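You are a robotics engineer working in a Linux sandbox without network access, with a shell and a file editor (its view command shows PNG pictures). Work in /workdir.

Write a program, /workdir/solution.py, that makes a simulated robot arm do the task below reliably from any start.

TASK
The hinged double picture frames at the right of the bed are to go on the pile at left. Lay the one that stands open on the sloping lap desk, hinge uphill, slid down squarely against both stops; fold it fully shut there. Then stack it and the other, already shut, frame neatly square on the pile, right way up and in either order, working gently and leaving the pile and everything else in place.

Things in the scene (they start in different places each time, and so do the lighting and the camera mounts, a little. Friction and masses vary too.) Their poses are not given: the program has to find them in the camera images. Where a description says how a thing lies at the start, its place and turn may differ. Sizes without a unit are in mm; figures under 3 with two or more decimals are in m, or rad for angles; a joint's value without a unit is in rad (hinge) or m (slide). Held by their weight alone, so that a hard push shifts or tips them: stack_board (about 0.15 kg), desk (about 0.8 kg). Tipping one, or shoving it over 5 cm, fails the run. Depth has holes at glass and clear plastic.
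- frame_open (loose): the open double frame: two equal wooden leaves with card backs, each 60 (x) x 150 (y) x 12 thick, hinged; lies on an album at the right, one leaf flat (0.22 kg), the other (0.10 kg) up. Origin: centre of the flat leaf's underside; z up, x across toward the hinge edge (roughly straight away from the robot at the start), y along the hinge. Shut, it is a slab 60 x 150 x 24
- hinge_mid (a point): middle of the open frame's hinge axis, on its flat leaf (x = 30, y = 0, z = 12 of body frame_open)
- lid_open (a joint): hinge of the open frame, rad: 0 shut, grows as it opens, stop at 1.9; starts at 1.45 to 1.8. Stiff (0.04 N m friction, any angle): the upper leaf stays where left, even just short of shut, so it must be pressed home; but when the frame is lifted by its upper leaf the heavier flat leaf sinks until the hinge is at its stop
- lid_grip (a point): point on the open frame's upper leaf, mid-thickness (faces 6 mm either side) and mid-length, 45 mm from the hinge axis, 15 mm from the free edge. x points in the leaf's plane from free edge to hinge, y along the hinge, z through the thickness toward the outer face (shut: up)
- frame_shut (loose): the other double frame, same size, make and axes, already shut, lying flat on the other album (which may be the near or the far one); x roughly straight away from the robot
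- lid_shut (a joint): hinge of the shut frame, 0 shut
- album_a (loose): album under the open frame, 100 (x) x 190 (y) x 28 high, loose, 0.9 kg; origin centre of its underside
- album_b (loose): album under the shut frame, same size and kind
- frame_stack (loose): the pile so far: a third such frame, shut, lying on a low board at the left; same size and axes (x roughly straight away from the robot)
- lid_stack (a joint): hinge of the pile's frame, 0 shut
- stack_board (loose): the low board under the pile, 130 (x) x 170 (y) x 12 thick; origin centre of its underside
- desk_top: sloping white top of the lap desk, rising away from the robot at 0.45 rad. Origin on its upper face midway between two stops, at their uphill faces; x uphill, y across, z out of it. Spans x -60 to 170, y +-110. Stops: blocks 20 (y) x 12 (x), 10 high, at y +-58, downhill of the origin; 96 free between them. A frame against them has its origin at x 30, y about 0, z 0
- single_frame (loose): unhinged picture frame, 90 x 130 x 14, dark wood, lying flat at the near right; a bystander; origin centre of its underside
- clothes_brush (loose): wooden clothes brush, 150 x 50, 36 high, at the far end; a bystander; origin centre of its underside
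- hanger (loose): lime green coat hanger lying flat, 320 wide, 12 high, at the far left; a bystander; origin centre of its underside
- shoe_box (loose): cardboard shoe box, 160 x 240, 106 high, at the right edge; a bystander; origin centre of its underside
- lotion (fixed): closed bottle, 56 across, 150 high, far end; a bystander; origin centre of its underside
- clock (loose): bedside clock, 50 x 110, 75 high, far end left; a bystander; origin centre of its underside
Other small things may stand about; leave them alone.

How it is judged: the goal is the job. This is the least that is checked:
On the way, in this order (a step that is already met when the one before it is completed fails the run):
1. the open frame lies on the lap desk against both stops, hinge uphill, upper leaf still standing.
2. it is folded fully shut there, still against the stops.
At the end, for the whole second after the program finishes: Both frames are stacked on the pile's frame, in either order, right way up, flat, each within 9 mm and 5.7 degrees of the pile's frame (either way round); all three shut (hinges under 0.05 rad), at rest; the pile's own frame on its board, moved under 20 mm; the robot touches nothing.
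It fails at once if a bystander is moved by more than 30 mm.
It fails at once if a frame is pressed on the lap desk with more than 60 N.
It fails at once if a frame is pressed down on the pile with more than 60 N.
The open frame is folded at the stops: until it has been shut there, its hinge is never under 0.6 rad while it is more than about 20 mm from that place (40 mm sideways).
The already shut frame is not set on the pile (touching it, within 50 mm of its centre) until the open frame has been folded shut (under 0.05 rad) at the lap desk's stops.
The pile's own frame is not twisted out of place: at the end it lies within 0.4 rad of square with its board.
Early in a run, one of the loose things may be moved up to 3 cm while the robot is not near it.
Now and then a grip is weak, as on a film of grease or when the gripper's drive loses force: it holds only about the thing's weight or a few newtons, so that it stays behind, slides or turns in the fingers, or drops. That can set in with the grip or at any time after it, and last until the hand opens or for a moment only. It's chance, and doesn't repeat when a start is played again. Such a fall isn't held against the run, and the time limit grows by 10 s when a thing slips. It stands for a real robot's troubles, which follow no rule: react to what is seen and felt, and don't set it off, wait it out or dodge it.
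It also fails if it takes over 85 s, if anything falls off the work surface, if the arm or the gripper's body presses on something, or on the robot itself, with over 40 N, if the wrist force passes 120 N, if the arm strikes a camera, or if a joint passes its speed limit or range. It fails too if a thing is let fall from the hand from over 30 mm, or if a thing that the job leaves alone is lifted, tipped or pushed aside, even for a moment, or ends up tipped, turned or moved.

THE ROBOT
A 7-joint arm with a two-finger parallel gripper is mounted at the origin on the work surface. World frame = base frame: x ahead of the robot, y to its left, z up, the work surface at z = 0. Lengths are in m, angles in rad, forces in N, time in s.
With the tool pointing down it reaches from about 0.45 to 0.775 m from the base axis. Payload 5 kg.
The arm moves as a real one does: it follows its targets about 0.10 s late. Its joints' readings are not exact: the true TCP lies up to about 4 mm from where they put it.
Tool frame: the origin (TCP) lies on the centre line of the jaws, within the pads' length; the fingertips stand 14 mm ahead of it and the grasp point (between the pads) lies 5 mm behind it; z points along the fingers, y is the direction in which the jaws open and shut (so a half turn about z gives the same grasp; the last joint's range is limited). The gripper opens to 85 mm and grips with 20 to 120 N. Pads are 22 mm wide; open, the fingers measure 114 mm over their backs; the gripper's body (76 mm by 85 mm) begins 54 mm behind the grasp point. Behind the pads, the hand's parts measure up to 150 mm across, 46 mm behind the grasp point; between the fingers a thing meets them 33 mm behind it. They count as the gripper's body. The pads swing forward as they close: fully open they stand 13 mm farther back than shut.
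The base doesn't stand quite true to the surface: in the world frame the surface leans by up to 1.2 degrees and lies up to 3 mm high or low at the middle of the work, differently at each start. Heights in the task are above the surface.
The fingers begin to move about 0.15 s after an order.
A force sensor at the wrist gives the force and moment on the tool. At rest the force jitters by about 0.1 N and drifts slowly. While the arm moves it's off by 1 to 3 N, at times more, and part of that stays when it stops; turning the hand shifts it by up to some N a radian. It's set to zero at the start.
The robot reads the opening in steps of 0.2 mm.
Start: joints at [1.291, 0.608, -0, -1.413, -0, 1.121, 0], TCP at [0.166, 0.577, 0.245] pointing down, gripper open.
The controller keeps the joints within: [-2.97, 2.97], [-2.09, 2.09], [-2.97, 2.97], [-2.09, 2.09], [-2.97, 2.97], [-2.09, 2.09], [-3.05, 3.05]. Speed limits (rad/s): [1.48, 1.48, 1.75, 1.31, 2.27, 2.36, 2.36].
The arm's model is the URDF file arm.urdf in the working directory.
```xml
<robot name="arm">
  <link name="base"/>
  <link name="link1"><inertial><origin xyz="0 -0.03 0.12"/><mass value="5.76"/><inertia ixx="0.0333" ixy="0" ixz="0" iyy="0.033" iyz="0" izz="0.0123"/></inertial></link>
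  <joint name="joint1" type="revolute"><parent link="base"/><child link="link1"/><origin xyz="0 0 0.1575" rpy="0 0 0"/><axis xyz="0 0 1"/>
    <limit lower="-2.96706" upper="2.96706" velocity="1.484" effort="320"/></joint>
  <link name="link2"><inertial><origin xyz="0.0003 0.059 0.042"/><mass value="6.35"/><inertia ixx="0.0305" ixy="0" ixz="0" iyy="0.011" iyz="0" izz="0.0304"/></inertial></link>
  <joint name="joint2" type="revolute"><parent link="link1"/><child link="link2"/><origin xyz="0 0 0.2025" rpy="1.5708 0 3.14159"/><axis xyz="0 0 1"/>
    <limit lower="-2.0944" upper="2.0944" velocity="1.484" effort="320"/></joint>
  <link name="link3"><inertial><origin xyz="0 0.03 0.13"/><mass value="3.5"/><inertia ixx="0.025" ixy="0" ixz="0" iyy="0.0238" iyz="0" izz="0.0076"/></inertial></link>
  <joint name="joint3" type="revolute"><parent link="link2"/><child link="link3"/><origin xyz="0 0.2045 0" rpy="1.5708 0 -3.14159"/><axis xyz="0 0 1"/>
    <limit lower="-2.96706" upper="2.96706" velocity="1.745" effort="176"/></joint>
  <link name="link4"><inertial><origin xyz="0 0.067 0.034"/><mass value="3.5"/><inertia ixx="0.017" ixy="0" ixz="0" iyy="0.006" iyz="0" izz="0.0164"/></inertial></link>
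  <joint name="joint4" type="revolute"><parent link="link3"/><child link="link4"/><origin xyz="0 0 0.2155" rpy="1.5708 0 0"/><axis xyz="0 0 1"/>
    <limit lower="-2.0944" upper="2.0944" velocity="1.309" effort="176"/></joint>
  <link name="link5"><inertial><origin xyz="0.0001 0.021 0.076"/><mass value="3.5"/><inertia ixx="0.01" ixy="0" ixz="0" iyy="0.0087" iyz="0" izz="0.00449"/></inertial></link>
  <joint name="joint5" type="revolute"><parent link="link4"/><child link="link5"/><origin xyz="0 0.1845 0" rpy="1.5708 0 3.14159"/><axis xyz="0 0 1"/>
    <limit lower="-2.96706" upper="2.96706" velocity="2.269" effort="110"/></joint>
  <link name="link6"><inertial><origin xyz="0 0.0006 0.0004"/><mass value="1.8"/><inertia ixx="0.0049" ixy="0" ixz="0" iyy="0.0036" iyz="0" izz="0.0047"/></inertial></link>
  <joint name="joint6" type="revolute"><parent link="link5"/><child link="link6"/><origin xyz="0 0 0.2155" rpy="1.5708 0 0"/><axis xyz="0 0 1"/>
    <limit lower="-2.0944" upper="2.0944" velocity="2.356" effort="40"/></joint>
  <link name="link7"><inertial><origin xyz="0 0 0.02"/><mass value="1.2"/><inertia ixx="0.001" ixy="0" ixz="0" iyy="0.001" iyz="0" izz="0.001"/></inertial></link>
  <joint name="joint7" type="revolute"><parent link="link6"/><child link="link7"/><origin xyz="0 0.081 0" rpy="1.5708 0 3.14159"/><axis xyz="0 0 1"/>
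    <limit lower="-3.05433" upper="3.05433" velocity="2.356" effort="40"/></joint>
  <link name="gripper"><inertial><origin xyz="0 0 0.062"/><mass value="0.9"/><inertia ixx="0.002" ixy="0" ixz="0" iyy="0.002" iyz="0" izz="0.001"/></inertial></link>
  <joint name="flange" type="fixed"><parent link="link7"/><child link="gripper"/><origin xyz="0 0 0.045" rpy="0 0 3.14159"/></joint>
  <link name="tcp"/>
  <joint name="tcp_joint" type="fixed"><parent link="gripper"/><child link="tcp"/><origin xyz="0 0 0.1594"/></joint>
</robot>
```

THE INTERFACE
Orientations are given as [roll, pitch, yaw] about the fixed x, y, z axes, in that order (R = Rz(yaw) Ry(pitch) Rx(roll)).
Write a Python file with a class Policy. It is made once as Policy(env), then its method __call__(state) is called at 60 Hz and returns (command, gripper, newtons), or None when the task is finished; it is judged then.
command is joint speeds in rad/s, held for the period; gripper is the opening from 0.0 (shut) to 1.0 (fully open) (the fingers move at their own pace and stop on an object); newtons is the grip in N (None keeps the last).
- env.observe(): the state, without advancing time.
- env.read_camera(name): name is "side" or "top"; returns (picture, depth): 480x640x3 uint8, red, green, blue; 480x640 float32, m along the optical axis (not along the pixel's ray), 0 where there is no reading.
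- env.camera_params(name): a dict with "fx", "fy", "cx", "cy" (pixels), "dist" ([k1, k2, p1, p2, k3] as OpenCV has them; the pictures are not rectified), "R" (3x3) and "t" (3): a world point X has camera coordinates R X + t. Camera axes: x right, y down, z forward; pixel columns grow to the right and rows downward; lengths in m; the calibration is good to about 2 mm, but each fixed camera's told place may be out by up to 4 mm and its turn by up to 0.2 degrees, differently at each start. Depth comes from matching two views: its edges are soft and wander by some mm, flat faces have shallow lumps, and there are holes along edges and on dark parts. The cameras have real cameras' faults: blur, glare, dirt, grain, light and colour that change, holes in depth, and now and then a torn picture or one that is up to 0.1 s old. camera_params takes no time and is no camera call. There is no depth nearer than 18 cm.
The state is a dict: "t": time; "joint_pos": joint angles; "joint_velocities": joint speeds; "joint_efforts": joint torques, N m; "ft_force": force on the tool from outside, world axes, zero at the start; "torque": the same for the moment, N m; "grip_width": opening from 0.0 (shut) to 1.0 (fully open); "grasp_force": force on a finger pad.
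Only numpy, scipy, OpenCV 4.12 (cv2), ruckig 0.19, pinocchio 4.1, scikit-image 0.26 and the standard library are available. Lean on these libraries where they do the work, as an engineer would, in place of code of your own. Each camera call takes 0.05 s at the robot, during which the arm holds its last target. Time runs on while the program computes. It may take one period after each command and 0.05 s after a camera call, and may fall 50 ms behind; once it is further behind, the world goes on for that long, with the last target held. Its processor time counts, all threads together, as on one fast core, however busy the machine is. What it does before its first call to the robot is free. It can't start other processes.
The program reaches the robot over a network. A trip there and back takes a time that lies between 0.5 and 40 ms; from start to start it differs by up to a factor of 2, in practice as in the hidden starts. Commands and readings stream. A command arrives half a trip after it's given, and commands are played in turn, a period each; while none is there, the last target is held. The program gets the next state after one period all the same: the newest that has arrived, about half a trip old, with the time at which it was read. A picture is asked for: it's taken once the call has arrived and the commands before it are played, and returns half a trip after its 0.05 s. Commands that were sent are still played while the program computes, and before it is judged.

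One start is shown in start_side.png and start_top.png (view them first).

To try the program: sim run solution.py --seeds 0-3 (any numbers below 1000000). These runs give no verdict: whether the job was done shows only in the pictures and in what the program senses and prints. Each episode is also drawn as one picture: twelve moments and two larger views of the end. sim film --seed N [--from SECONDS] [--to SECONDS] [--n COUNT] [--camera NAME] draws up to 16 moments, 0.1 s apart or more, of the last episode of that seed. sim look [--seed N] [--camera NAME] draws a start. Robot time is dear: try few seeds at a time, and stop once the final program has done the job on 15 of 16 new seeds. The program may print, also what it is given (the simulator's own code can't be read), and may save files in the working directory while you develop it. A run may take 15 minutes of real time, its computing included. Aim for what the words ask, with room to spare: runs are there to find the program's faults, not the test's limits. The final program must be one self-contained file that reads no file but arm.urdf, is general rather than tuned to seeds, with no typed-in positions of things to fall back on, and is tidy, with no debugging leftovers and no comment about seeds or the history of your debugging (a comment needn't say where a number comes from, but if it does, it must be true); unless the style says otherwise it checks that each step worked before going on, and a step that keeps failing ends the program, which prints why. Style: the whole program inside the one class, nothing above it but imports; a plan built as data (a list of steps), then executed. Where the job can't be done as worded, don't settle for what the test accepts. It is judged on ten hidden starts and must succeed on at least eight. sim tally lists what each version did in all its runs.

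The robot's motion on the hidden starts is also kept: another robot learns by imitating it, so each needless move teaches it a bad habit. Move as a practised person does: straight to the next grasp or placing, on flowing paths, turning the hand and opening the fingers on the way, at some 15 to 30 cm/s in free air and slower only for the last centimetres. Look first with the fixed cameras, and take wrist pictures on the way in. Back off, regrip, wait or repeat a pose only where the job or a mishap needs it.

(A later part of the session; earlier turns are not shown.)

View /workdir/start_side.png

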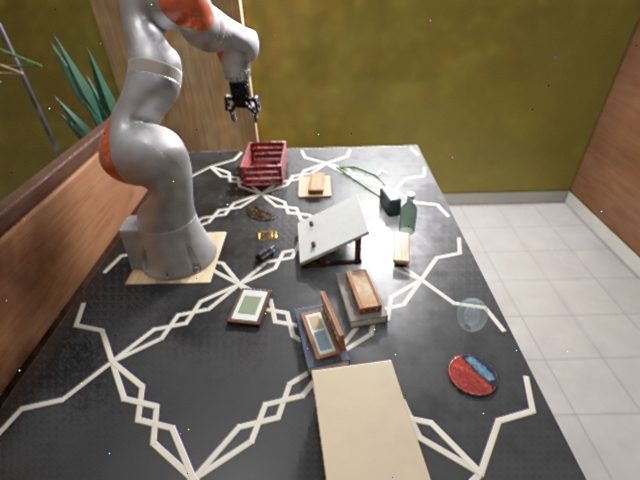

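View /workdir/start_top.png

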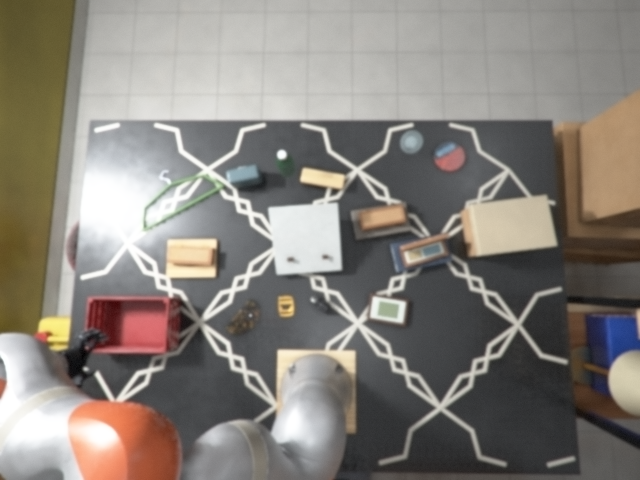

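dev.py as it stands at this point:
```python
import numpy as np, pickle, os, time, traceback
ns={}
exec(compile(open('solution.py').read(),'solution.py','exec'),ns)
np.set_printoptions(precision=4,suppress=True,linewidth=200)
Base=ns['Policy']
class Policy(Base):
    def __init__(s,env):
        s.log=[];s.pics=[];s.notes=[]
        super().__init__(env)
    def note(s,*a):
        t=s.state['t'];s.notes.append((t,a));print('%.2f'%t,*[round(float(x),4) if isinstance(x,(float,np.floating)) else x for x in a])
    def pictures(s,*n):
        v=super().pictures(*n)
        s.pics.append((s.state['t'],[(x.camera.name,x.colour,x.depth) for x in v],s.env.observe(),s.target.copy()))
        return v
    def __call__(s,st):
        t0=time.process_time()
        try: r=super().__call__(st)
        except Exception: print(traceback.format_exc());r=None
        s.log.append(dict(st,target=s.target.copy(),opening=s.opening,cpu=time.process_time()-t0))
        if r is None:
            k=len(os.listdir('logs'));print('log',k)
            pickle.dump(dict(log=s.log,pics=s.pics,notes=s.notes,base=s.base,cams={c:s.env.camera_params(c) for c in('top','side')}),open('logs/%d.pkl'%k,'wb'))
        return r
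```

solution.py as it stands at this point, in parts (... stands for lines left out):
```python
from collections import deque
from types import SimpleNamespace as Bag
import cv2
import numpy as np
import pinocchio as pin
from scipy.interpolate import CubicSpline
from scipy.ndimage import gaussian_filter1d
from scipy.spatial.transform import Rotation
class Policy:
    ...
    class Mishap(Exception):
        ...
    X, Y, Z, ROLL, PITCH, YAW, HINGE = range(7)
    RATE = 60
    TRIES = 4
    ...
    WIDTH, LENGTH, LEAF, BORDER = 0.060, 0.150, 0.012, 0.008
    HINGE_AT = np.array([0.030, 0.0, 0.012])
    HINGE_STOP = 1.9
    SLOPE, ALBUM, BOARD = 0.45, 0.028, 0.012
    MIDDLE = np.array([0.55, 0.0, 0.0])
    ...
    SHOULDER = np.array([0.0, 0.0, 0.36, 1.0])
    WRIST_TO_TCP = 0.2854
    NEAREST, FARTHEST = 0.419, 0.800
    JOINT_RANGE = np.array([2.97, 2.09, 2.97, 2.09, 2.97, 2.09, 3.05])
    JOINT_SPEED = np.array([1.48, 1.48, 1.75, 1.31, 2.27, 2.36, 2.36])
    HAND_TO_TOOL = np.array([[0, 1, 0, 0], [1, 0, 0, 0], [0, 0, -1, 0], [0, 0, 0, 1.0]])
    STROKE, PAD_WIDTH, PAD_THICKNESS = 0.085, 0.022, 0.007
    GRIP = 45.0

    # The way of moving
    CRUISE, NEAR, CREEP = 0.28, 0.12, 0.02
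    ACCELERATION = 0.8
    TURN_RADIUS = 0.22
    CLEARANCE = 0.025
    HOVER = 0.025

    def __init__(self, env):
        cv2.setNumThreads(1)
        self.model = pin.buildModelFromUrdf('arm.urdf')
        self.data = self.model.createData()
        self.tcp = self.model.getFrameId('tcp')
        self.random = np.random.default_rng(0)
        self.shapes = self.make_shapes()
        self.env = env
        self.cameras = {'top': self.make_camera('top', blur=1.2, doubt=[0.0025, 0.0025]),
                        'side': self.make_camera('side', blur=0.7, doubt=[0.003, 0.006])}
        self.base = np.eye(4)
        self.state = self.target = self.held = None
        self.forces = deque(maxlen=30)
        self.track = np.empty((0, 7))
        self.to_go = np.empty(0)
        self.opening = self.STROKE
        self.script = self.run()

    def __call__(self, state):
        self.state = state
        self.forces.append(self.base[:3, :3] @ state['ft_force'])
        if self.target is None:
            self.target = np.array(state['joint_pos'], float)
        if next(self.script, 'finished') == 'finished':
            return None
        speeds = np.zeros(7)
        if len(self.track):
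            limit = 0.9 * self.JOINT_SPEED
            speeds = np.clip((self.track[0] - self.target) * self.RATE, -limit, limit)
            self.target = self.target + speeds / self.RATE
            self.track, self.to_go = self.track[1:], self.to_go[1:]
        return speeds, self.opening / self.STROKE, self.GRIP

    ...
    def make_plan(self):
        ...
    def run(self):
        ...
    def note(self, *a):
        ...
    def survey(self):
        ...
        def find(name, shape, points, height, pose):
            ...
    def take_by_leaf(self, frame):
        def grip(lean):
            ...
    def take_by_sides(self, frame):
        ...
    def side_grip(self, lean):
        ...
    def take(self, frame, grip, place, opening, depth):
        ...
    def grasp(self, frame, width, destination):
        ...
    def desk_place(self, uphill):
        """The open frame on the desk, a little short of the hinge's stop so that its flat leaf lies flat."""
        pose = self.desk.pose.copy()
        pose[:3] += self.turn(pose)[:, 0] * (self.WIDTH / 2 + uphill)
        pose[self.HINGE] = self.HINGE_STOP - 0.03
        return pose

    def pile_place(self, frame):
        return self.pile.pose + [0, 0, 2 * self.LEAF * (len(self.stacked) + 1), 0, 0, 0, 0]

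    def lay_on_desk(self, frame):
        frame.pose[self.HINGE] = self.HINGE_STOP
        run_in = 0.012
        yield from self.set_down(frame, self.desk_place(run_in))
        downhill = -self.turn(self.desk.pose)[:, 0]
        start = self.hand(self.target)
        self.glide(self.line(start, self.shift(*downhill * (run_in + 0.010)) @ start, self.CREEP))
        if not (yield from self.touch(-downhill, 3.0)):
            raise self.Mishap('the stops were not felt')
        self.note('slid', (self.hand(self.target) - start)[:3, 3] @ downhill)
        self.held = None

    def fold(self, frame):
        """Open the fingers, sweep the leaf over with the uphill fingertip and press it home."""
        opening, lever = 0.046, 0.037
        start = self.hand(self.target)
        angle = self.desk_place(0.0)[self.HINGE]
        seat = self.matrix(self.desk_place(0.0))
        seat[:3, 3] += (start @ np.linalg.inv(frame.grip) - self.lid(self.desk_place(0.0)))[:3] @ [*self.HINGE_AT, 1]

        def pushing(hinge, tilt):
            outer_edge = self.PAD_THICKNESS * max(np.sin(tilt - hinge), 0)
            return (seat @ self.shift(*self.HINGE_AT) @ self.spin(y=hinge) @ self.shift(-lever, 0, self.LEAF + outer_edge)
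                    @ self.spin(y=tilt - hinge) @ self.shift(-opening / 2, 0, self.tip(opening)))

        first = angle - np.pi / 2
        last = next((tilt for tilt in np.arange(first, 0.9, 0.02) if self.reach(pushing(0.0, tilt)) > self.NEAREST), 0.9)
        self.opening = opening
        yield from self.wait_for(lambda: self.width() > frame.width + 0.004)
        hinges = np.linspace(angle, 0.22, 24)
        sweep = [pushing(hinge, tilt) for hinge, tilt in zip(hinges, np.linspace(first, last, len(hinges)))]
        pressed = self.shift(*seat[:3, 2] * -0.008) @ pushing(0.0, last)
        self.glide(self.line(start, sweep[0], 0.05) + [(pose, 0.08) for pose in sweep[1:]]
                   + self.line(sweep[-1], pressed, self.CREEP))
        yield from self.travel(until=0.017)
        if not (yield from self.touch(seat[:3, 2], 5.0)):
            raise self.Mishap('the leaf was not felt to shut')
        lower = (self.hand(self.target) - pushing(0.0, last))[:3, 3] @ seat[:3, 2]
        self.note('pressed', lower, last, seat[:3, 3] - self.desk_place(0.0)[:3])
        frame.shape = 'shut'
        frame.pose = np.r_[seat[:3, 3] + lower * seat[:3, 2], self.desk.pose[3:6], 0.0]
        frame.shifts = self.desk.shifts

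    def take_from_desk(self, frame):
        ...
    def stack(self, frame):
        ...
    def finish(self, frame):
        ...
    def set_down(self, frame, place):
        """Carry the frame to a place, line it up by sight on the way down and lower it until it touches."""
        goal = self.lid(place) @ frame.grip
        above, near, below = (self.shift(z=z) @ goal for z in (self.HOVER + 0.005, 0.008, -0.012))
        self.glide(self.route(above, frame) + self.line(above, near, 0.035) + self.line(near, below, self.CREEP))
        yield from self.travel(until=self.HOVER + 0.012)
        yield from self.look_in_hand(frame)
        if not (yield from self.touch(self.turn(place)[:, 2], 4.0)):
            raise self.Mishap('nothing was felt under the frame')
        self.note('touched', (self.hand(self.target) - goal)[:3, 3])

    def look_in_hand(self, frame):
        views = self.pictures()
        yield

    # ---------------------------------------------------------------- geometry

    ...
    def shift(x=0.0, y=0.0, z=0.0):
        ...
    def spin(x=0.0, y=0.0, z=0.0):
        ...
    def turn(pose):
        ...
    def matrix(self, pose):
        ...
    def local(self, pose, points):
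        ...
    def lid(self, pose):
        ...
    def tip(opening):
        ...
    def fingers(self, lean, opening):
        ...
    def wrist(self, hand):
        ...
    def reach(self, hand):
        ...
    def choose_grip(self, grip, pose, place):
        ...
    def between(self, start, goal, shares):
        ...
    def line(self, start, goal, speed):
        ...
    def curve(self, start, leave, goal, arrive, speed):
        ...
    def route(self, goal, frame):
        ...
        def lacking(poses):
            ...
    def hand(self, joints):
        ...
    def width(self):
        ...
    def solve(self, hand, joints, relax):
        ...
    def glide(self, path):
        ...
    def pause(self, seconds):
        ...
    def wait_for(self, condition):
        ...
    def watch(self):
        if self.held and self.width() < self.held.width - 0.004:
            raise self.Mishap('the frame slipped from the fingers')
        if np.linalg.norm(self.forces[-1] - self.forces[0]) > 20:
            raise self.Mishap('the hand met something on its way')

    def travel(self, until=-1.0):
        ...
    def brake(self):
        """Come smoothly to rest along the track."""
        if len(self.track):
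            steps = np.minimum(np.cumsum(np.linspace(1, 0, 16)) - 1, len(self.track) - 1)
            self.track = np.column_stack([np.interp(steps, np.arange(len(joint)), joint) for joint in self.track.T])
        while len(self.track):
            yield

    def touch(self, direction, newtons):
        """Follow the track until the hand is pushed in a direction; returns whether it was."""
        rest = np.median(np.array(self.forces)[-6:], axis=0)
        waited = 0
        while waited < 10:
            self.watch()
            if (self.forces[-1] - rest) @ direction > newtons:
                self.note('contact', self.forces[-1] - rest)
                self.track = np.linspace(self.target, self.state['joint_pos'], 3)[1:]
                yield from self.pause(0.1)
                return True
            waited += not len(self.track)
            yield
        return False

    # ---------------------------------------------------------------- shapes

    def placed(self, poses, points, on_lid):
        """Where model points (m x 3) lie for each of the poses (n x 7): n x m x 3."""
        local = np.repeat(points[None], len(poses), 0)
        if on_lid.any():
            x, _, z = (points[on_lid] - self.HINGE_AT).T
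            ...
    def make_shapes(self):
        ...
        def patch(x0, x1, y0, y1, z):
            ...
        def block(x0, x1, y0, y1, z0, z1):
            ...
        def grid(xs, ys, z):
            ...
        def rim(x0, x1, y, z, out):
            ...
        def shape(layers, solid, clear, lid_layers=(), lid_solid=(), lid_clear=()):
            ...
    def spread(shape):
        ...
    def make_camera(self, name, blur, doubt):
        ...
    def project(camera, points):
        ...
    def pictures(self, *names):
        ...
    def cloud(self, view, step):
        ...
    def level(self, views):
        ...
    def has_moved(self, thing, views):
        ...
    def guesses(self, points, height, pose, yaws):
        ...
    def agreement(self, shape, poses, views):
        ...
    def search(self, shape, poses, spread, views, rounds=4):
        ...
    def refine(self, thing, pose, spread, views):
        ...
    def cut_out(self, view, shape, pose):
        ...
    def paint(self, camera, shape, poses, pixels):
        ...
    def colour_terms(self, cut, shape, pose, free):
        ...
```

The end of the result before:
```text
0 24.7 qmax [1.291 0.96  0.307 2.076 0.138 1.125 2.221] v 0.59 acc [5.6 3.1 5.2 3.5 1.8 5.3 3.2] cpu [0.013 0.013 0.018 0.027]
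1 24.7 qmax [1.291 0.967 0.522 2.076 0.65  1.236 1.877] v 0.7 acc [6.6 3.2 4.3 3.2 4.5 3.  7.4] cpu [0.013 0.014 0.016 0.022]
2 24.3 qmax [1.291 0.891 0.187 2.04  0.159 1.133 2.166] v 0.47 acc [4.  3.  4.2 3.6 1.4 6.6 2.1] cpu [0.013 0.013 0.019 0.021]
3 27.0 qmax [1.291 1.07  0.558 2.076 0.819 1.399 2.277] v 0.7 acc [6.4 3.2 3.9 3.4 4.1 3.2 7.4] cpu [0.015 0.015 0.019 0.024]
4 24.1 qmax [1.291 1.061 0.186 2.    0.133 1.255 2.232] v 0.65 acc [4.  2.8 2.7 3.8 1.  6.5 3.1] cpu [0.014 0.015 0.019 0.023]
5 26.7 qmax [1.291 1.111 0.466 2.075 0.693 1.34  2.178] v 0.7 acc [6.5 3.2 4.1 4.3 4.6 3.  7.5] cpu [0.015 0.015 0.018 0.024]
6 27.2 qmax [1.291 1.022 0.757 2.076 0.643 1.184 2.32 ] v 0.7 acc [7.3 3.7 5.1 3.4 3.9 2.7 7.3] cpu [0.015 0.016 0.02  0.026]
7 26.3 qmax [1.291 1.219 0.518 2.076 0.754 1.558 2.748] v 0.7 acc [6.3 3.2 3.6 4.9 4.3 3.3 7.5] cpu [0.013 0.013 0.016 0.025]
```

```bash
cd /workdir; time sim run dev.py --seeds 7-7; ls pics
```

```text
seed 7: ran (10.39 s, 0.06 s of it while the program computed)
  peaks (forces smoothed over 0.04 s; joint_speed as a share of its limit): {'wrist_N': 52.85, 'joint_speed': 0.47}
  printed:
    0.32 desk [ 0.425   0.0404  0.0559  0.     -0.45   -0.0981  0.    ] 0.979 {'top': array([-0.0015, -0.0013]), 'side': array([0.0015, 0.0029])}
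    0.45 pile [ 0.5234  0.3341  0.012   0.      0.     -0.0929  0.    ] 0.8943 {'top': array([ 0.0004, -0.0002]), 'side': array([-0.0005,  0.0026])}
    0.58 open frame [ 0.4657 -0.2585  0.028   0.      0.     -0.249   1.7381] 0.7818 {'top': array([ 0.0001, -0.0006]), 'side': array([-0.0001,  0.0024])}
    0.72 shut frame [ 0.3065 -0.3374  0.028   0.      0.      0.4202  0.    ] 0.8658 {'top': array([ 0.0003, -0.0005]), 'side': array([-0.001 ,  0.0031])}
    0.72 take by the upper leaf
    0.72 lean 0.0
    0.72 route 0.0 0.0 0.04 0.0 0.04 0.0
    4.04 look open frame 0.8158 [  0.6052   0.1378   0.       0.       0.      -5.659  -17.3489]
    5.58 look desk 0.5559 [-13.4105  -6.7281   0.       0.       0.      -4.1768   0.    ]
    5.72 width 0.0115 44.8591
    5.72 lay against the stops
    5.72 route 0.0 0.0181 0.0 0.14 0.08 0.0
    8.97 contact [-5.1439  0.3936 17.7248]
    9.07 touched [-0.0001  0.     -0.0009]
    stopped: the hand met something on its way
    log 0
seed 7 drawn, picture: /workdir/pics/film_9_7.png
1 run
film_9_7.png

real	0m26.621s
user	0m0.039s
sys	0m0.015s
```

```bash
cd /workdir; cat > lg.py <<'E'
import pickle,sys,numpy as np
from solution import Policy
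np.set_printoptions(precision=2,suppress=True,linewidth=220,floatmode='fixed')
class Env:
    def __init__(s,d): s.d=d
    def camera_params(s,n): return s.d['cams'][n]
def load(k):
    d=pickle.load(open(f'logs/{k}.pkl','rb'));p=Policy(Env(d));p.base=d['base'];return d,p
if __name__=='__main__':
  d,p=load(sys.argv[1]);a,b=map(float,sys.argv[2:4]);n=int(sys.argv[4]) if len(sys.argv)>4 else 1
  for l in [l for l in d['log'] if a<=l['t']<=b][::n]:
    h=p.hand(l['joint_pos']).copy();g=p.hand(l['target'])
    print('%.3f'%l['t'],h[:3,3]*1e3,'lead',(g-h)[:3,3]*1e3,'F',l['ft_force'],'M',l['torque']*10,'w %.1f %.0f gf %.0f cpu %.0f'%(l['grip_width']*85,l['opening']*1e3,l['grasp_force'],l['cpu']*1e3))
E
python3 lg.py 0 0 8.6 10; python3 lg.py 0 8.6 11
```

View /workdir/pics/film_9_7.png

```text
0.050 [168.07 580.46 240.04] lead [0.00 0.00 0.00] F [-0.04  0.10 -0.05] M [0.07 0.08 0.09] w 85.1 85 gf 0 cpu 53
0.350 [168.08 580.46 240.05] lead [-0.01  0.01 -0.01] F [0.04 0.04 0.01] M [ 0.05  0.04 -0.01] w 85.1 85 gf 0 cpu 1
0.517 [168.09 580.47 240.06] lead [-0.02 -0.01 -0.02] F [-0.09  0.08 -0.02] M [ 0.04  0.00 -0.01] w 85.1 85 gf 0 cpu 4
0.683 [168.10 580.45 240.05] lead [-0.02  0.01 -0.01] F [-0.09  0.05 -0.01] M [-0.05 -0.00  0.04] w 85.1 85 gf 0 cpu 6
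0.850 [168.24 580.46 240.03] lead [ 2.81 -0.58 -0.11] F [-0.48 -0.02  0.02] M [-0.02  0.16 -0.02] w 85.1 52 gf 0 cpu 0
1.017 [173.81 577.63 239.64] lead [ 10.34 -11.54  -0.98] F [-1.43  0.91  0.43] M [ 0.81  0.40 -0.02] w 68.3 52 gf 0 cpu 0
1.183 [189.01 558.54 237.96] lead [ 15.82 -26.38  -2.11] F [-0.44  1.39 -0.16] M [0.86 0.30 0.00] w 52.1 52 gf 0 cpu 0
1.350 [210.53 521.94 235.01] lead [ 15.84 -30.98  -2.57] F [-0.90  0.09 -0.15] M [ 0.08 -0.09 -0.07] w 52.1 52 gf 0 cpu 0
1.517 [231.74 480.63 231.61] lead [ 14.98 -31.49  -2.68] F [0.73 0.23 1.37] M [-0.12 -0.14  0.02] w 52.1 52 gf 0 cpu 0
1.683 [251.93 438.73 228.10] lead [ 14.44 -31.73  -2.76] F [-0.32 -0.81  0.15] M [-0.14 -0.30  0.00] w 52.1 52 gf 0 cpu 0
1.850 [271.44 396.49 224.46] lead [ 14.08 -31.86  -2.78] F [-1.27 -1.54  0.13] M [-0.12 -0.30 -0.02] w 52.1 52 gf 0 cpu 0
2.017 [290.50 354.08 220.77] lead [ 13.78 -31.98  -2.85] F [ 1.92 -0.05  0.02] M [-0.14 -0.51 -0.04] w 52.1 52 gf 0 cpu 0
2.183 [309.16 311.49 216.97] lead [ 13.54 -32.05  -2.89] F [-0.28 -0.69 -1.46] M [-0.07 -0.54 -0.04] w 52.1 52 gf 0 cpu 0
2.350 [327.50 268.84 213.10] lead [ 13.34 -32.16  -2.98] F [-0.21  0.62 -0.38] M [-0.17 -0.59  0.04] w 52.1 52 gf 0 cpu 0
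2.517 [345.56 226.06 209.11] lead [ 13.15 -32.25  -3.04] F [ 0.84  0.16 -0.38] M [-0.28 -0.62  0.00] w 52.1 52 gf 0 cpu 0
2.683 [363.40 183.20 205.07] lead [ 12.92 -32.35  -3.17] F [ 0.39 -0.03  0.89] M [-0.27 -0.70 -0.04] w 52.1 52 gf 0 cpu 0
2.850 [380.89 140.23 200.81] lead [ 12.79 -32.42  -3.23] F [ 0.54  0.21 -1.16] M [-0.29 -0.87  0.07] w 52.1 52 gf 0 cpu 0
3.017 [398.17  97.18 196.48] lead [ 12.59 -32.52  -3.38] F [-0.52 -0.41 -0.46] M [-0.39 -0.90 -0.04] w 52.1 52 gf 0 cpu 0
3.183 [415.19  54.04 191.98] lead [ 12.37 -32.62  -3.55] F [ 0.48 -0.81  0.08] M [-0.44 -0.97  0.00] w 52.1 52 gf 0 cpu 0
3.350 [431.92  10.76 187.27] lead [ 12.13 -32.69  -3.76] F [0.18 0.02 0.21] M [-0.42 -1.17  0.05] w 52.1 52 gf 0 cpu 0
3.517 [448.30 -32.62 182.28] lead [ 11.83 -32.76  -3.98] F [-0.06 -0.03  0.49] M [-0.38 -1.12 -0.03] w 52.1 52 gf 0 cpu 0
3.683 [464.27 -76.09 176.98] lead [ 11.48 -32.88  -4.31] F [ 0.35 -0.39  0.67] M [-0.58 -1.28 -0.04] w 52.1 52 gf 0 cpu 0
3.850 [ 479.77 -119.73  171.24] lead [ 10.93 -32.98  -4.78] F [-0.54 -0.52  1.08] M [-0.51 -1.34 -0.04] w 52.1 52 gf 0 cpu 14
4.075 [ 494.75 -164.35  164.66] lead [  9.84 -32.29  -5.37] F [-0.25  1.65 -1.22] M [ 0.16 -1.30 -0.09] w 52.1 52 gf 0 cpu 0
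4.242 [ 507.96 -207.53  157.26] lead [  7.86 -31.93  -6.90] F [ 0.36 -0.25 -0.60] M [-0.71 -1.59 -0.02] w 52.1 52 gf 0 cpu 0
4.408 [ 517.22 -247.58  147.99] lead [  1.39 -19.02  -7.10] F [ 1.33 -2.47 -0.12] M [-1.43 -2.00  0.03] w 52.1 52 gf 0 cpu 0
4.575 [ 517.41 -268.72  138.43] lead [-2.11 -2.43 -9.10] F [-0.15 -1.24  0.67] M [-1.51 -1.61  0.15] w 52.1 52 gf 0 cpu 0
4.742 [ 514.61 -270.99  124.69] lead [ -2.38   0.64 -14.29] F [ 0.17 -0.17  0.53] M [-0.65 -1.59  0.02] w 52.1 52 gf 0 cpu 0
4.908 [ 511.44 -270.17  105.47] lead [ -2.44   0.64 -14.76] F [-0.39 -0.32 -0.06] M [-0.66 -1.57 -0.00] w 52.1 52 gf 0 cpu 0
5.075 [ 508.25 -269.36   86.34] lead [-1.42  0.38 -8.78] F [-0.19  0.85 -0.31] M [-0.67 -1.56  0.06] w 52.1 52 gf 0 cpu 0
5.242 [ 506.67 -268.95   77.33] lead [ 0.03  0.01 -0.56] F [-0.13  0.05 -0.61] M [-0.67 -1.60  0.01] w 52.1 0 gf 0 cpu 0
5.542 [ 506.69 -268.98   76.78] lead [ 0.01  0.04 -0.01] F [-0.16  0.02 -0.07] M [-0.64 -1.69  0.01] w 28.8 0 gf 0 cpu 7
5.708 [ 506.53 -268.92   76.89] lead [ 0.17 -0.02 -0.12] F [-2.69  1.06  5.57] M [ 2.18  6.98 -0.78] w 11.5 0 gf 45 cpu 0
5.875 [ 506.56 -268.91   77.08] lead [0.13 0.13 4.27] F [-0.27  0.13 -3.18] M [-1.11 -2.49 -0.21] w 11.5 0 gf 44 cpu 0
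6.042 [ 506.42 -268.15   86.02] lead [-0.21  3.83 19.22] F [-0.02 -0.02 -5.32] M [-1.62 -3.05 -0.02] w 11.5 0 gf 44 cpu 0
6.208 [ 505.61 -260.30  114.43] lead [-1.83 16.55 28.02] F [ 0.12 -1.20 -4.39] M [-2.49 -3.97  0.23] w 11.5 0 gf 44 cpu 0
6.375 [ 503.01 -235.87  150.60] lead [-3.26 25.65 22.52] F [ 0.37 -0.73 -2.86] M [-1.61 -3.04  0.05] w 11.5 0 gf 44 cpu 0
6.542 [ 498.85 -200.66  179.09] lead [-3.82 29.76 16.31] F [-0.13  0.25 -3.37] M [-1.11 -2.27  0.01] w 11.5 0 gf 44 cpu 0
6.708 [ 494.00 -160.46  199.63] lead [-4.05 31.79 11.36] F [-0.46 -0.62 -3.65] M [-0.76 -1.58 -0.07] w 11.5 0 gf 44 cpu 0
6.875 [ 488.86 -117.78  213.68] lead [-4.19 32.97  6.83] F [ 0.07 -1.12 -3.25] M [-0.48 -0.76 -0.02] w 11.5 0 gf 44 cpu 0
7.042 [483.53 -73.64 221.57] lead [-4.24 33.52  1.61] F [-1.44  0.84 -1.60] M [-0.20  0.18  0.09] w 11.5 0 gf 44 cpu 0
7.208 [478.19 -29.04 221.89] lead [-4.02 31.23 -6.64] F [-0.38 -1.13 -2.41] M [0.24 1.10 0.06] w 11.5 0 gf 44 cpu 0
7.375 [473.41   9.20 210.80] lead [ -2.00  15.38 -14.41] F [-0.83  2.74 -2.45] M [1.86 2.25 0.24] w 11.5 0 gf 44 cpu 0
7.542 [471.20  25.73 190.64] lead [ -0.18   1.84 -15.38] F [-1.21  1.53 -3.19] M [1.13 2.51 0.17] w 11.5 0 gf 44 cpu 0
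7.708 [470.84  27.52 171.70] lead [ 0.18  0.05 -7.10] F [ 0.37  0.22 -4.82] M [0.18 2.41 0.08] w 11.5 0 gf 44 cpu 0
8.008 [470.92  27.53 162.01] lead [ 0.10  0.04 -3.25] F [-0.30 -0.09 -2.37] M [ 0.14  2.24 -0.01] w 11.5 0 gf 44 cpu 0
8.175 [470.92  27.56 157.20] lead [ 0.10  0.01 -4.27] F [-0.51  0.20 -3.85] M [0.05 2.33 0.02] w 11.5 0 gf 44 cpu 0
8.342 [470.94  27.53 151.40] lead [ 0.08  0.04 -4.29] F [ 0.20 -0.07 -3.95] M [ 0.03  2.36 -0.01] w 11.5 0 gf 44 cpu 0
8.508 [470.90  27.52 145.77] lead [ 0.11  0.05 -2.93] F [-0.14  0.16 -3.50] M [ 0.02  2.26 -0.06] w 11.5 0 gf 44 cpu 0
8.608 [470.90  27.54 143.32] lead [ 0.11  0.03 -2.47] F [-0.11  0.09 -3.24] M [ 0.09  2.28 -0.00] w 11.5 0 gf 44 cpu 0
8.625 [470.89  27.55 142.97] lead [ 0.11  0.02 -2.46] F [ 0.14  0.20 -3.15] M [0.14 2.36 0.08] w 11.5 0 gf 44 cpu 0
8.642 [470.86  27.57 142.60] lead [ 0.14  0.00 -2.42] F [ 0.11  0.26 -3.47] M [0.03 2.31 0.12] w 11.5 0 gf 44 cpu 0
8.658 [470.89  27.54 142.27] lead [ 0.11  0.03 -2.43] F [ 0.18  0.18 -3.48] M [0.05 2.36 0.11] w 11.5 0 gf 44 cpu 0
8.675 [470.87  27.55 141.92] lead [ 0.13  0.02 -2.42] F [-0.05  0.05 -3.43] M [0.05 2.37 0.06] w 11.5 0 gf 44 cpu 0
8.692 [470.89  27.52 141.59] lead [ 0.12  0.05 -2.41] F [ 0.05 -0.01 -3.71] M [0.07 2.31 0.10] w 11.5 0 gf 44 cpu 0
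8.708 [470.90  27.55 141.26] lead [ 0.11  0.02 -2.42] F [ 0.23 -0.11 -3.94] M [0.08 2.38 0.03] w 11.5 0 gf 44 cpu 0
8.725 [470.91  27.55 140.94] lead [ 0.10  0.02 -2.43] F [ 0.10 -0.11 -3.50] M [-0.01  2.25  0.06] w 11.5 0 gf 44 cpu 0
8.742 [470.89  27.56 140.59] lead [ 0.13  0.01 -2.42] F [ 0.03 -0.01 -3.66] M [0.05 2.24 0.05] w 11.5 0 gf 44 cpu 0
8.758 [470.89  27.54 140.25] lead [ 0.12  0.03 -2.41] F [-0.09 -0.21 -3.32] M [ 0.15  2.28 -0.02] w 11.5 0 gf 44 cpu 0
8.775 [470.89  27.53 139.93] lead [ 0.13  0.04 -2.42] F [-0.11 -0.23 -3.15] M [ 0.04  2.28 -0.02] w 11.5 0 gf 44 cpu 0
8.792 [470.89  27.54 139.58] lead [ 0.13  0.03 -2.41] F [-0.32 -0.18 -3.32] M [0.08 2.30 0.00] w 11.5 0 gf 44 cpu 0
8.808 [470.91  27.52 139.25] lead [ 0.11  0.05 -2.41] F [-0.12  0.03 -3.17] M [0.18 2.27 0.06] w 11.5 0 gf 44 cpu 0
8.825 [470.90  27.54 138.92] lead [ 0.12  0.03 -2.42] F [ 0.11  0.20 -3.47] M [ 0.08  2.34 -0.00] w 11.5 0 gf 44 cpu 0
8.842 [470.91  27.55 138.58] lead [ 0.11  0.02 -2.41] F [ 0.01 -0.07 -3.51] M [0.16 2.21 0.07] w 11.5 0 gf 44 cpu 0
8.858 [470.91  27.53 138.27] lead [ 0.10  0.04 -2.43] F [ 0.04  0.17 -3.45] M [0.21 2.27 0.01] w 11.5 0 gf 44 cpu 0
8.875 [470.92  27.56 137.93] lead [ 0.10  0.01 -2.42] F [ 0.50 -0.01 -1.59] M [0.58 3.35 0.25] w 11.5 0 gf 45 cpu 0
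8.892 [470.91  27.54 137.58] lead [ 0.10  0.03 -2.41] F [-0.41  0.04 -1.86] M [0.38 4.09 0.10] w 11.5 0 gf 45 cpu 0
8.908 [470.88  27.54 137.24] lead [ 0.13  0.03 -2.40] F [-0.46 -0.08 -1.73] M [0.35 3.86 0.22] w 11.5 0 gf 45 cpu 0
8.925 [470.90  27.54 136.94] lead [ 0.11  0.03 -2.43] F [-0.60 -0.04 -1.84] M [0.38 3.73 0.12] w 11.5 0 gf 45 cpu 0
8.942 [470.90  27.55 136.60] lead [ 0.11  0.02 -2.42] F [-0.67  0.06 -1.59] M [0.38 3.77 0.13] w 11.5 0 gf 45 cpu 0
8.958 [470.91  27.54 136.28] lead [ 0.10  0.03 -2.44] F [-0.31  0.31 -1.62] M [0.35 3.83 0.10] w 11.5 0 gf 45 cpu 0
8.975 [470.89  27.59 135.93] lead [ 0.06 -0.01 -1.05] F [-4.99  0.36 13.13] M [0.74 9.05 0.20] w 11.5 0 gf 47 cpu 0
8.992 [470.91  27.57 135.68] lead [-0.02  0.03  0.25] F [-9.92  0.04 35.14] M [-0.11 14.60  0.19] w 11.5 0 gf 50 cpu 0
9.008 [470.99  27.56 135.53] lead [-0.10  0.03  0.40] F [-14.50  -0.76  51.49] M [-1.28 20.32  0.01] w 11.5 0 gf 52 cpu 0
9.025 [471.07  27.57 135.41] lead [-0.18  0.02  0.52] F [-18.27  -1.19  63.36] M [-1.90 25.41 -0.04] w 11.5 0 gf 54 cpu 0
9.042 [471.15  27.54 135.43] lead [-0.25  0.05  0.50] F [-19.27  -1.35  64.44] M [-1.99 27.62 -0.05] w 11.5 0 gf 54 cpu 0
9.058 [471.10  27.55 135.55] lead [-0.20  0.04  0.38] F [-16.96  -1.07  51.72] M [-1.66 25.87 -0.02] w 11.5 0 gf 53 cpu 0
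9.075 [471.07  27.53 135.72] lead [-0.18  0.06  0.21] F [-13.34  -0.62  35.99] M [-1.16 22.10  0.03] w 11.5 0 gf 50 cpu 4
```

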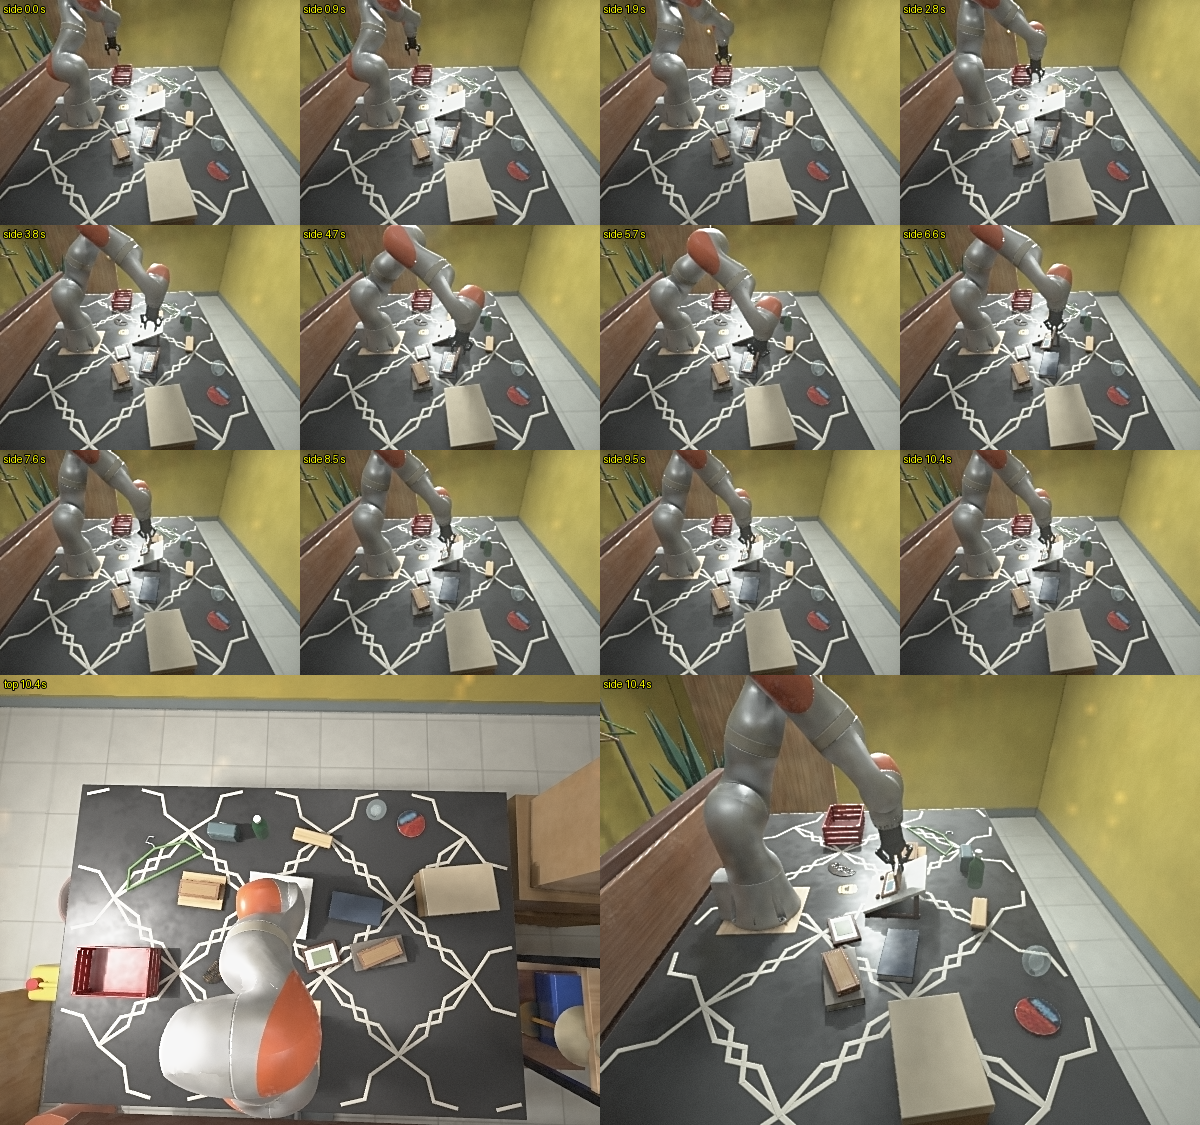

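```bash
cd /workdir; cat > pv.py <<'E'
import pickle,sys,numpy as np,cv2
d=pickle.load(open(f'logs/{sys.argv[1]}.pkl','rb'))
idx=[int(a) for a in sys.argv[2:]] or range(len(d['pics']))
T=[]
for i in idx:
    t,vs,_,_=d['pics'][i];v={n:c for n,c,_ in vs};z=np.zeros((480,640,3),np.uint8)
    a=cv2.resize(v.get('top',z)[160:340,150:470,::-1],None,fx=2,fy=2,interpolation=2)
    b=cv2.resize(v.get('side',z)[140:380,240:420,::-1],None,fx=1.5,fy=1.5,interpolation=2)
    im=np.hstack([a,b]).copy();cv2.putText(im,'%d t=%.2f'%(i,t),(5,20),0,.6,(0,255,255),2);T.append(im)
if len(T)%2:T.append(T[0]*0)
cv2.imwrite('t.png',np.vstack([np.hstack(T[i:i+2]) for i in range(0,len(T),2)]))
E
python3 pv.py 0
```

View /workdir/t.png

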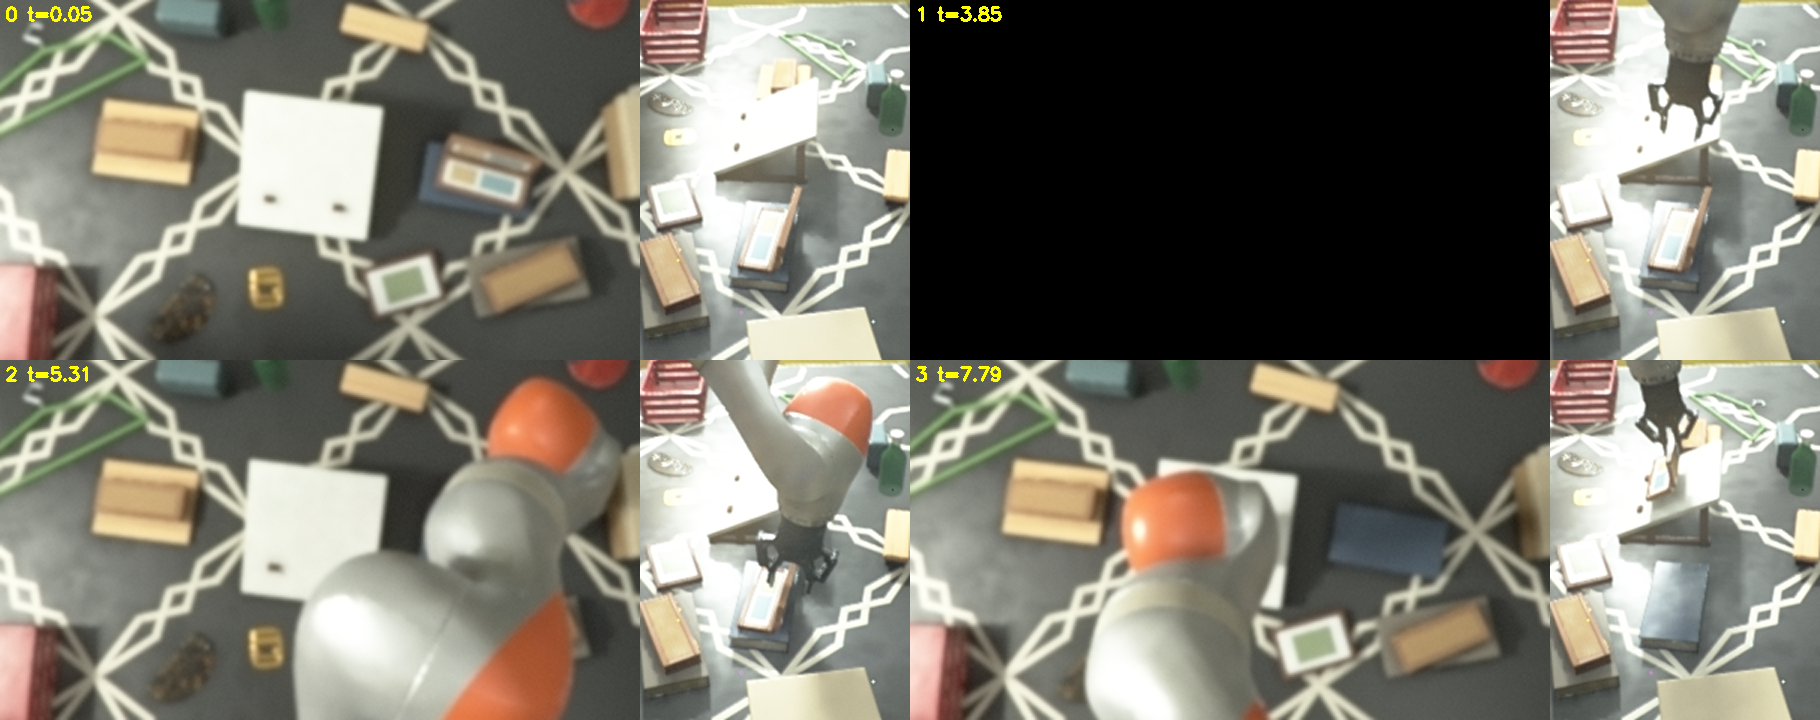

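```bash
cd /workdir; python3 - <<'E'
s=open('solution.py').read()
def rep(a,b):
    global s
    assert a in s,a
    s=s.replace(a,b)
def cut(a,b,new):
    global s
    i=s.index(a);j=s.index(b,i);s=s[:i]+new+s[j:]
rep("GRIP = 45.0","GRIP = 25.0")
rep("CRUISE, NEAR, CREEP = 0.28, 0.12, 0.02","CRUISE, NEAR, SLOW, CREEP = 0.28, 0.12, 0.018, 0.007")
rep("self.forces = deque(maxlen=30)","self.wrenches = deque(maxlen=30)")
rep("self.forces.append(self.base[:3, :3] @ state['ft_force'])","self.wrenches.append((np.array([state['ft_force'], state['torque']]) @ self.base[:3, :3].T).ravel())")
rep("np.linalg.norm(self.forces[-1] - self.forces[0]) > 20","np.linalg.norm((self.wrenches[-1] - self.wrenches[0])[:3]) > 20")
rep("self.HINGE_STOP - 0.03","self.HINGE_STOP - self.GIVE")
rep("    HOVER = 0.025\n","    HOVER = 0.025\n    GIVE = 0.07\n")
cut("    def lay_on_desk","    def fold",'''    def lay_on_desk(self, frame):
        """The hanging leaf's free edge lands first and gives way softly, which tells just where the slope is."""
        run_in = 0.012
        frame.pose[self.HINGE] = self.HINGE_STOP
        goal = self.lid(self.desk_place(run_in)) @ frame.grip
        uphill, across, normal = self.turn(self.desk.pose).T
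        above, near, below = (self.shift(*normal * z) @ goal for z in (self.HOVER, 0.011, -0.006))
        self.glide(self.route(above, frame) + self.line(above, near, 0.05) + self.line(near, below, self.SLOW))
        yield from self.travel(until=self.HOVER + 0.03)
        self.pictures('side')
        yield from self.travel(until=0.014)
        start = yield from self.feel(normal / 4.0, across / 0.12, 'the desk')
        self.note('touched', (start - goal)[:3, 3] @ normal)
        laid = self.shift(*normal * (0.0008 - self.WIDTH * self.GIVE)) @ start
        first, near, past = (self.shift(*uphill * -x) @ laid for x in (0.002, 0.007, run_in + 0.012))
        self.glide(self.line(self.hand(self.target), first, self.SLOW) + self.line(first, near, self.SLOW)
                   + self.line(near, past, 1.5 * self.CREEP))
        yield from self.travel(until=run_in + 0.007)
        end = yield from self.feel(uphill / 2.5, np.zeros(3), 'the stops')
        yield from self.halt()
        self.note('slid', (end - laid)[:3, 3] @ -uphill)
        self.held = None

''')
cut("        hinges = np.linspace(angle, 0.22, 24)","        lower =",'''        hinges = np.linspace(angle, 0.2, 24)
        sweep = [pushing(hinge, tilt) for hinge, tilt in zip(hinges, np.linspace(first, last, len(hinges)))]
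        near, past = (self.shift(*seat[:3, 2] * z) @ pushing(0.0, last) for z in (0.003, -0.008))
        self.glide(self.line(start, sweep[0], 0.05) + [(pose, 0.08) for pose in sweep[1:]]
                   + self.line(sweep[-1], near, self.SLOW) + self.line(near, past, self.CREEP))
        yield from self.travel(until=0.016)
        yield from self.feel(seat[:3, 2] / 4.0, np.zeros(3), 'the shutting of the leaf')
        yield from self.halt()
''')
cut("        above, near, below = (self.shift(z=z) @ goal for z in (self.HOVER + 0.005","    def look_in_hand",'''        above, near, close, below = (self.shift(z=z) @ goal for z in (self.HOVER + 0.005, 0.009, 0.003, -0.010))
        self.glide(self.route(above, frame) + self.line(above, near, 0.035) + self.line(near, close, self.SLOW)
                   + self.line(close, below, self.CREEP))
        yield from self.travel(until=self.HOVER + 0.010)
        yield from self.look_in_hand(frame)
        yield from self.travel(until=0.018)
        end = yield from self.feel([0, 0, 1 / 2.0], np.zeros(3), 'the pile')
        yield from self.halt()
        self.note('touched', (end - goal)[:3, 3])

''')
cut("    def touch(self","    # ---------------------------------------------------------------- shapes",'''    def feel(self, per_newton, per_moment, what):
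        """Follow the track until the weighted change of force and moment reaches 1; returns the hand's pose then."""
        rest = np.median(np.array(self.wrenches)[-6:], axis=0)
        waited = 0
        while (self.wrenches[-1] - rest) @ np.r_[per_newton, per_moment] < 1:
            self.watch()
            waited += not len(self.track)
            if waited > 12:
                raise self.Mishap(f'{what} could not be felt')
            yield
        self.note('contact', self.wrenches[-1] - rest)
        return self.hand(self.state['joint_pos'])

    def halt(self):
        """Stop where the arm is now. It lags its target, so the target is drawn back, at first twice as far."""
        here = np.array(self.state['joint_pos'])
        self.track = here + np.outer([1, 1, 0.5, 0], here - self.target)
        while len(self.track):
            yield

''')
open('solution.py','w').write(s)
E
sim run dev.py --seeds 7-7
```

```text
seed 7: ran (15.75 s)
  peaks (forces smoothed over 0.04 s; joint_speed as a share of its limit): {'wrist_N': 22.52, 'joint_speed': 0.69}
  printed:
    0.26 desk [ 0.4238  0.0407  0.0546  0.     -0.45   -0.0973  0.    ] 0.9729 {'top': array([-0.0005, -0.0012]), 'side': array([0.0004, 0.002 ])}
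    0.39 pile [ 0.5233  0.3339  0.012   0.      0.     -0.0936  0.    ] 0.859 {'top': array([0.    , 0.0002]), 'side': array([0.0002, 0.0017])}
    0.53 open frame [ 0.4653 -0.2587  0.028   0.      0.     -0.2464  1.7392] 0.7864 {'top': array([ 0.0002, -0.0003]), 'side': array([0.0002, 0.0022])}
    0.66 shut frame [ 0.3062 -0.3371  0.028   0.      0.      0.4193  0.    ] 0.871 {'top': array([ 0.0002, -0.0006]), 'side': array([-0.0005,  0.0026])}
    0.66 take by the upper leaf
    0.66 lean 0.04
    0.66 route 0.0 0.0 0.04 0.0 0.04 0.0
    3.98 look open frame 0.824 [  0.9081  -0.078    0.       0.       0.      -6.194  -20.6796]
    5.50 look desk 0.5514 [-12.2604  -6.3552   0.       0.       0.      -5.4043   0.    ]
    5.65 width 0.0116 28.1371
    5.65 lay against the stops
    5.65 route 0.0 0.0247 0.06 0.14 0.11 0.0
    8.62 contact [-0.9757  0.428   2.6559  0.0173  0.2703 -0.0026]
    8.62 touched 0.0043
    9.52 contact [ 3.344  -1.4891  2.4375 -0.2847 -1.0062  0.0388]
    9.58 slid 0.0098
    9.58 fold shut
    11.93 contact [ 0.0653 -0.2295  5.3113 -0.0708  0.0507 -0.0079]
    12.00 pressed 0.0023 0.5392 [ 0.0003 -0.0002  0.0017]
    12.00 take from the desk
    12.00 lean 0.68
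    14.37 look pile 0.6252 [ 0.7593 -0.015   0.      0.      0.      9.2201  0.    ]
    14.43 width 0.0593 27.7715
    14.43 stack
    14.43 route 0.0436 0.0 0.0 0.05 0.07 0.0
    stopped: the hand met something on its way
    log 1
seed 7 drawn, picture: /workdir/pics/film_10_7.png
1 run
```

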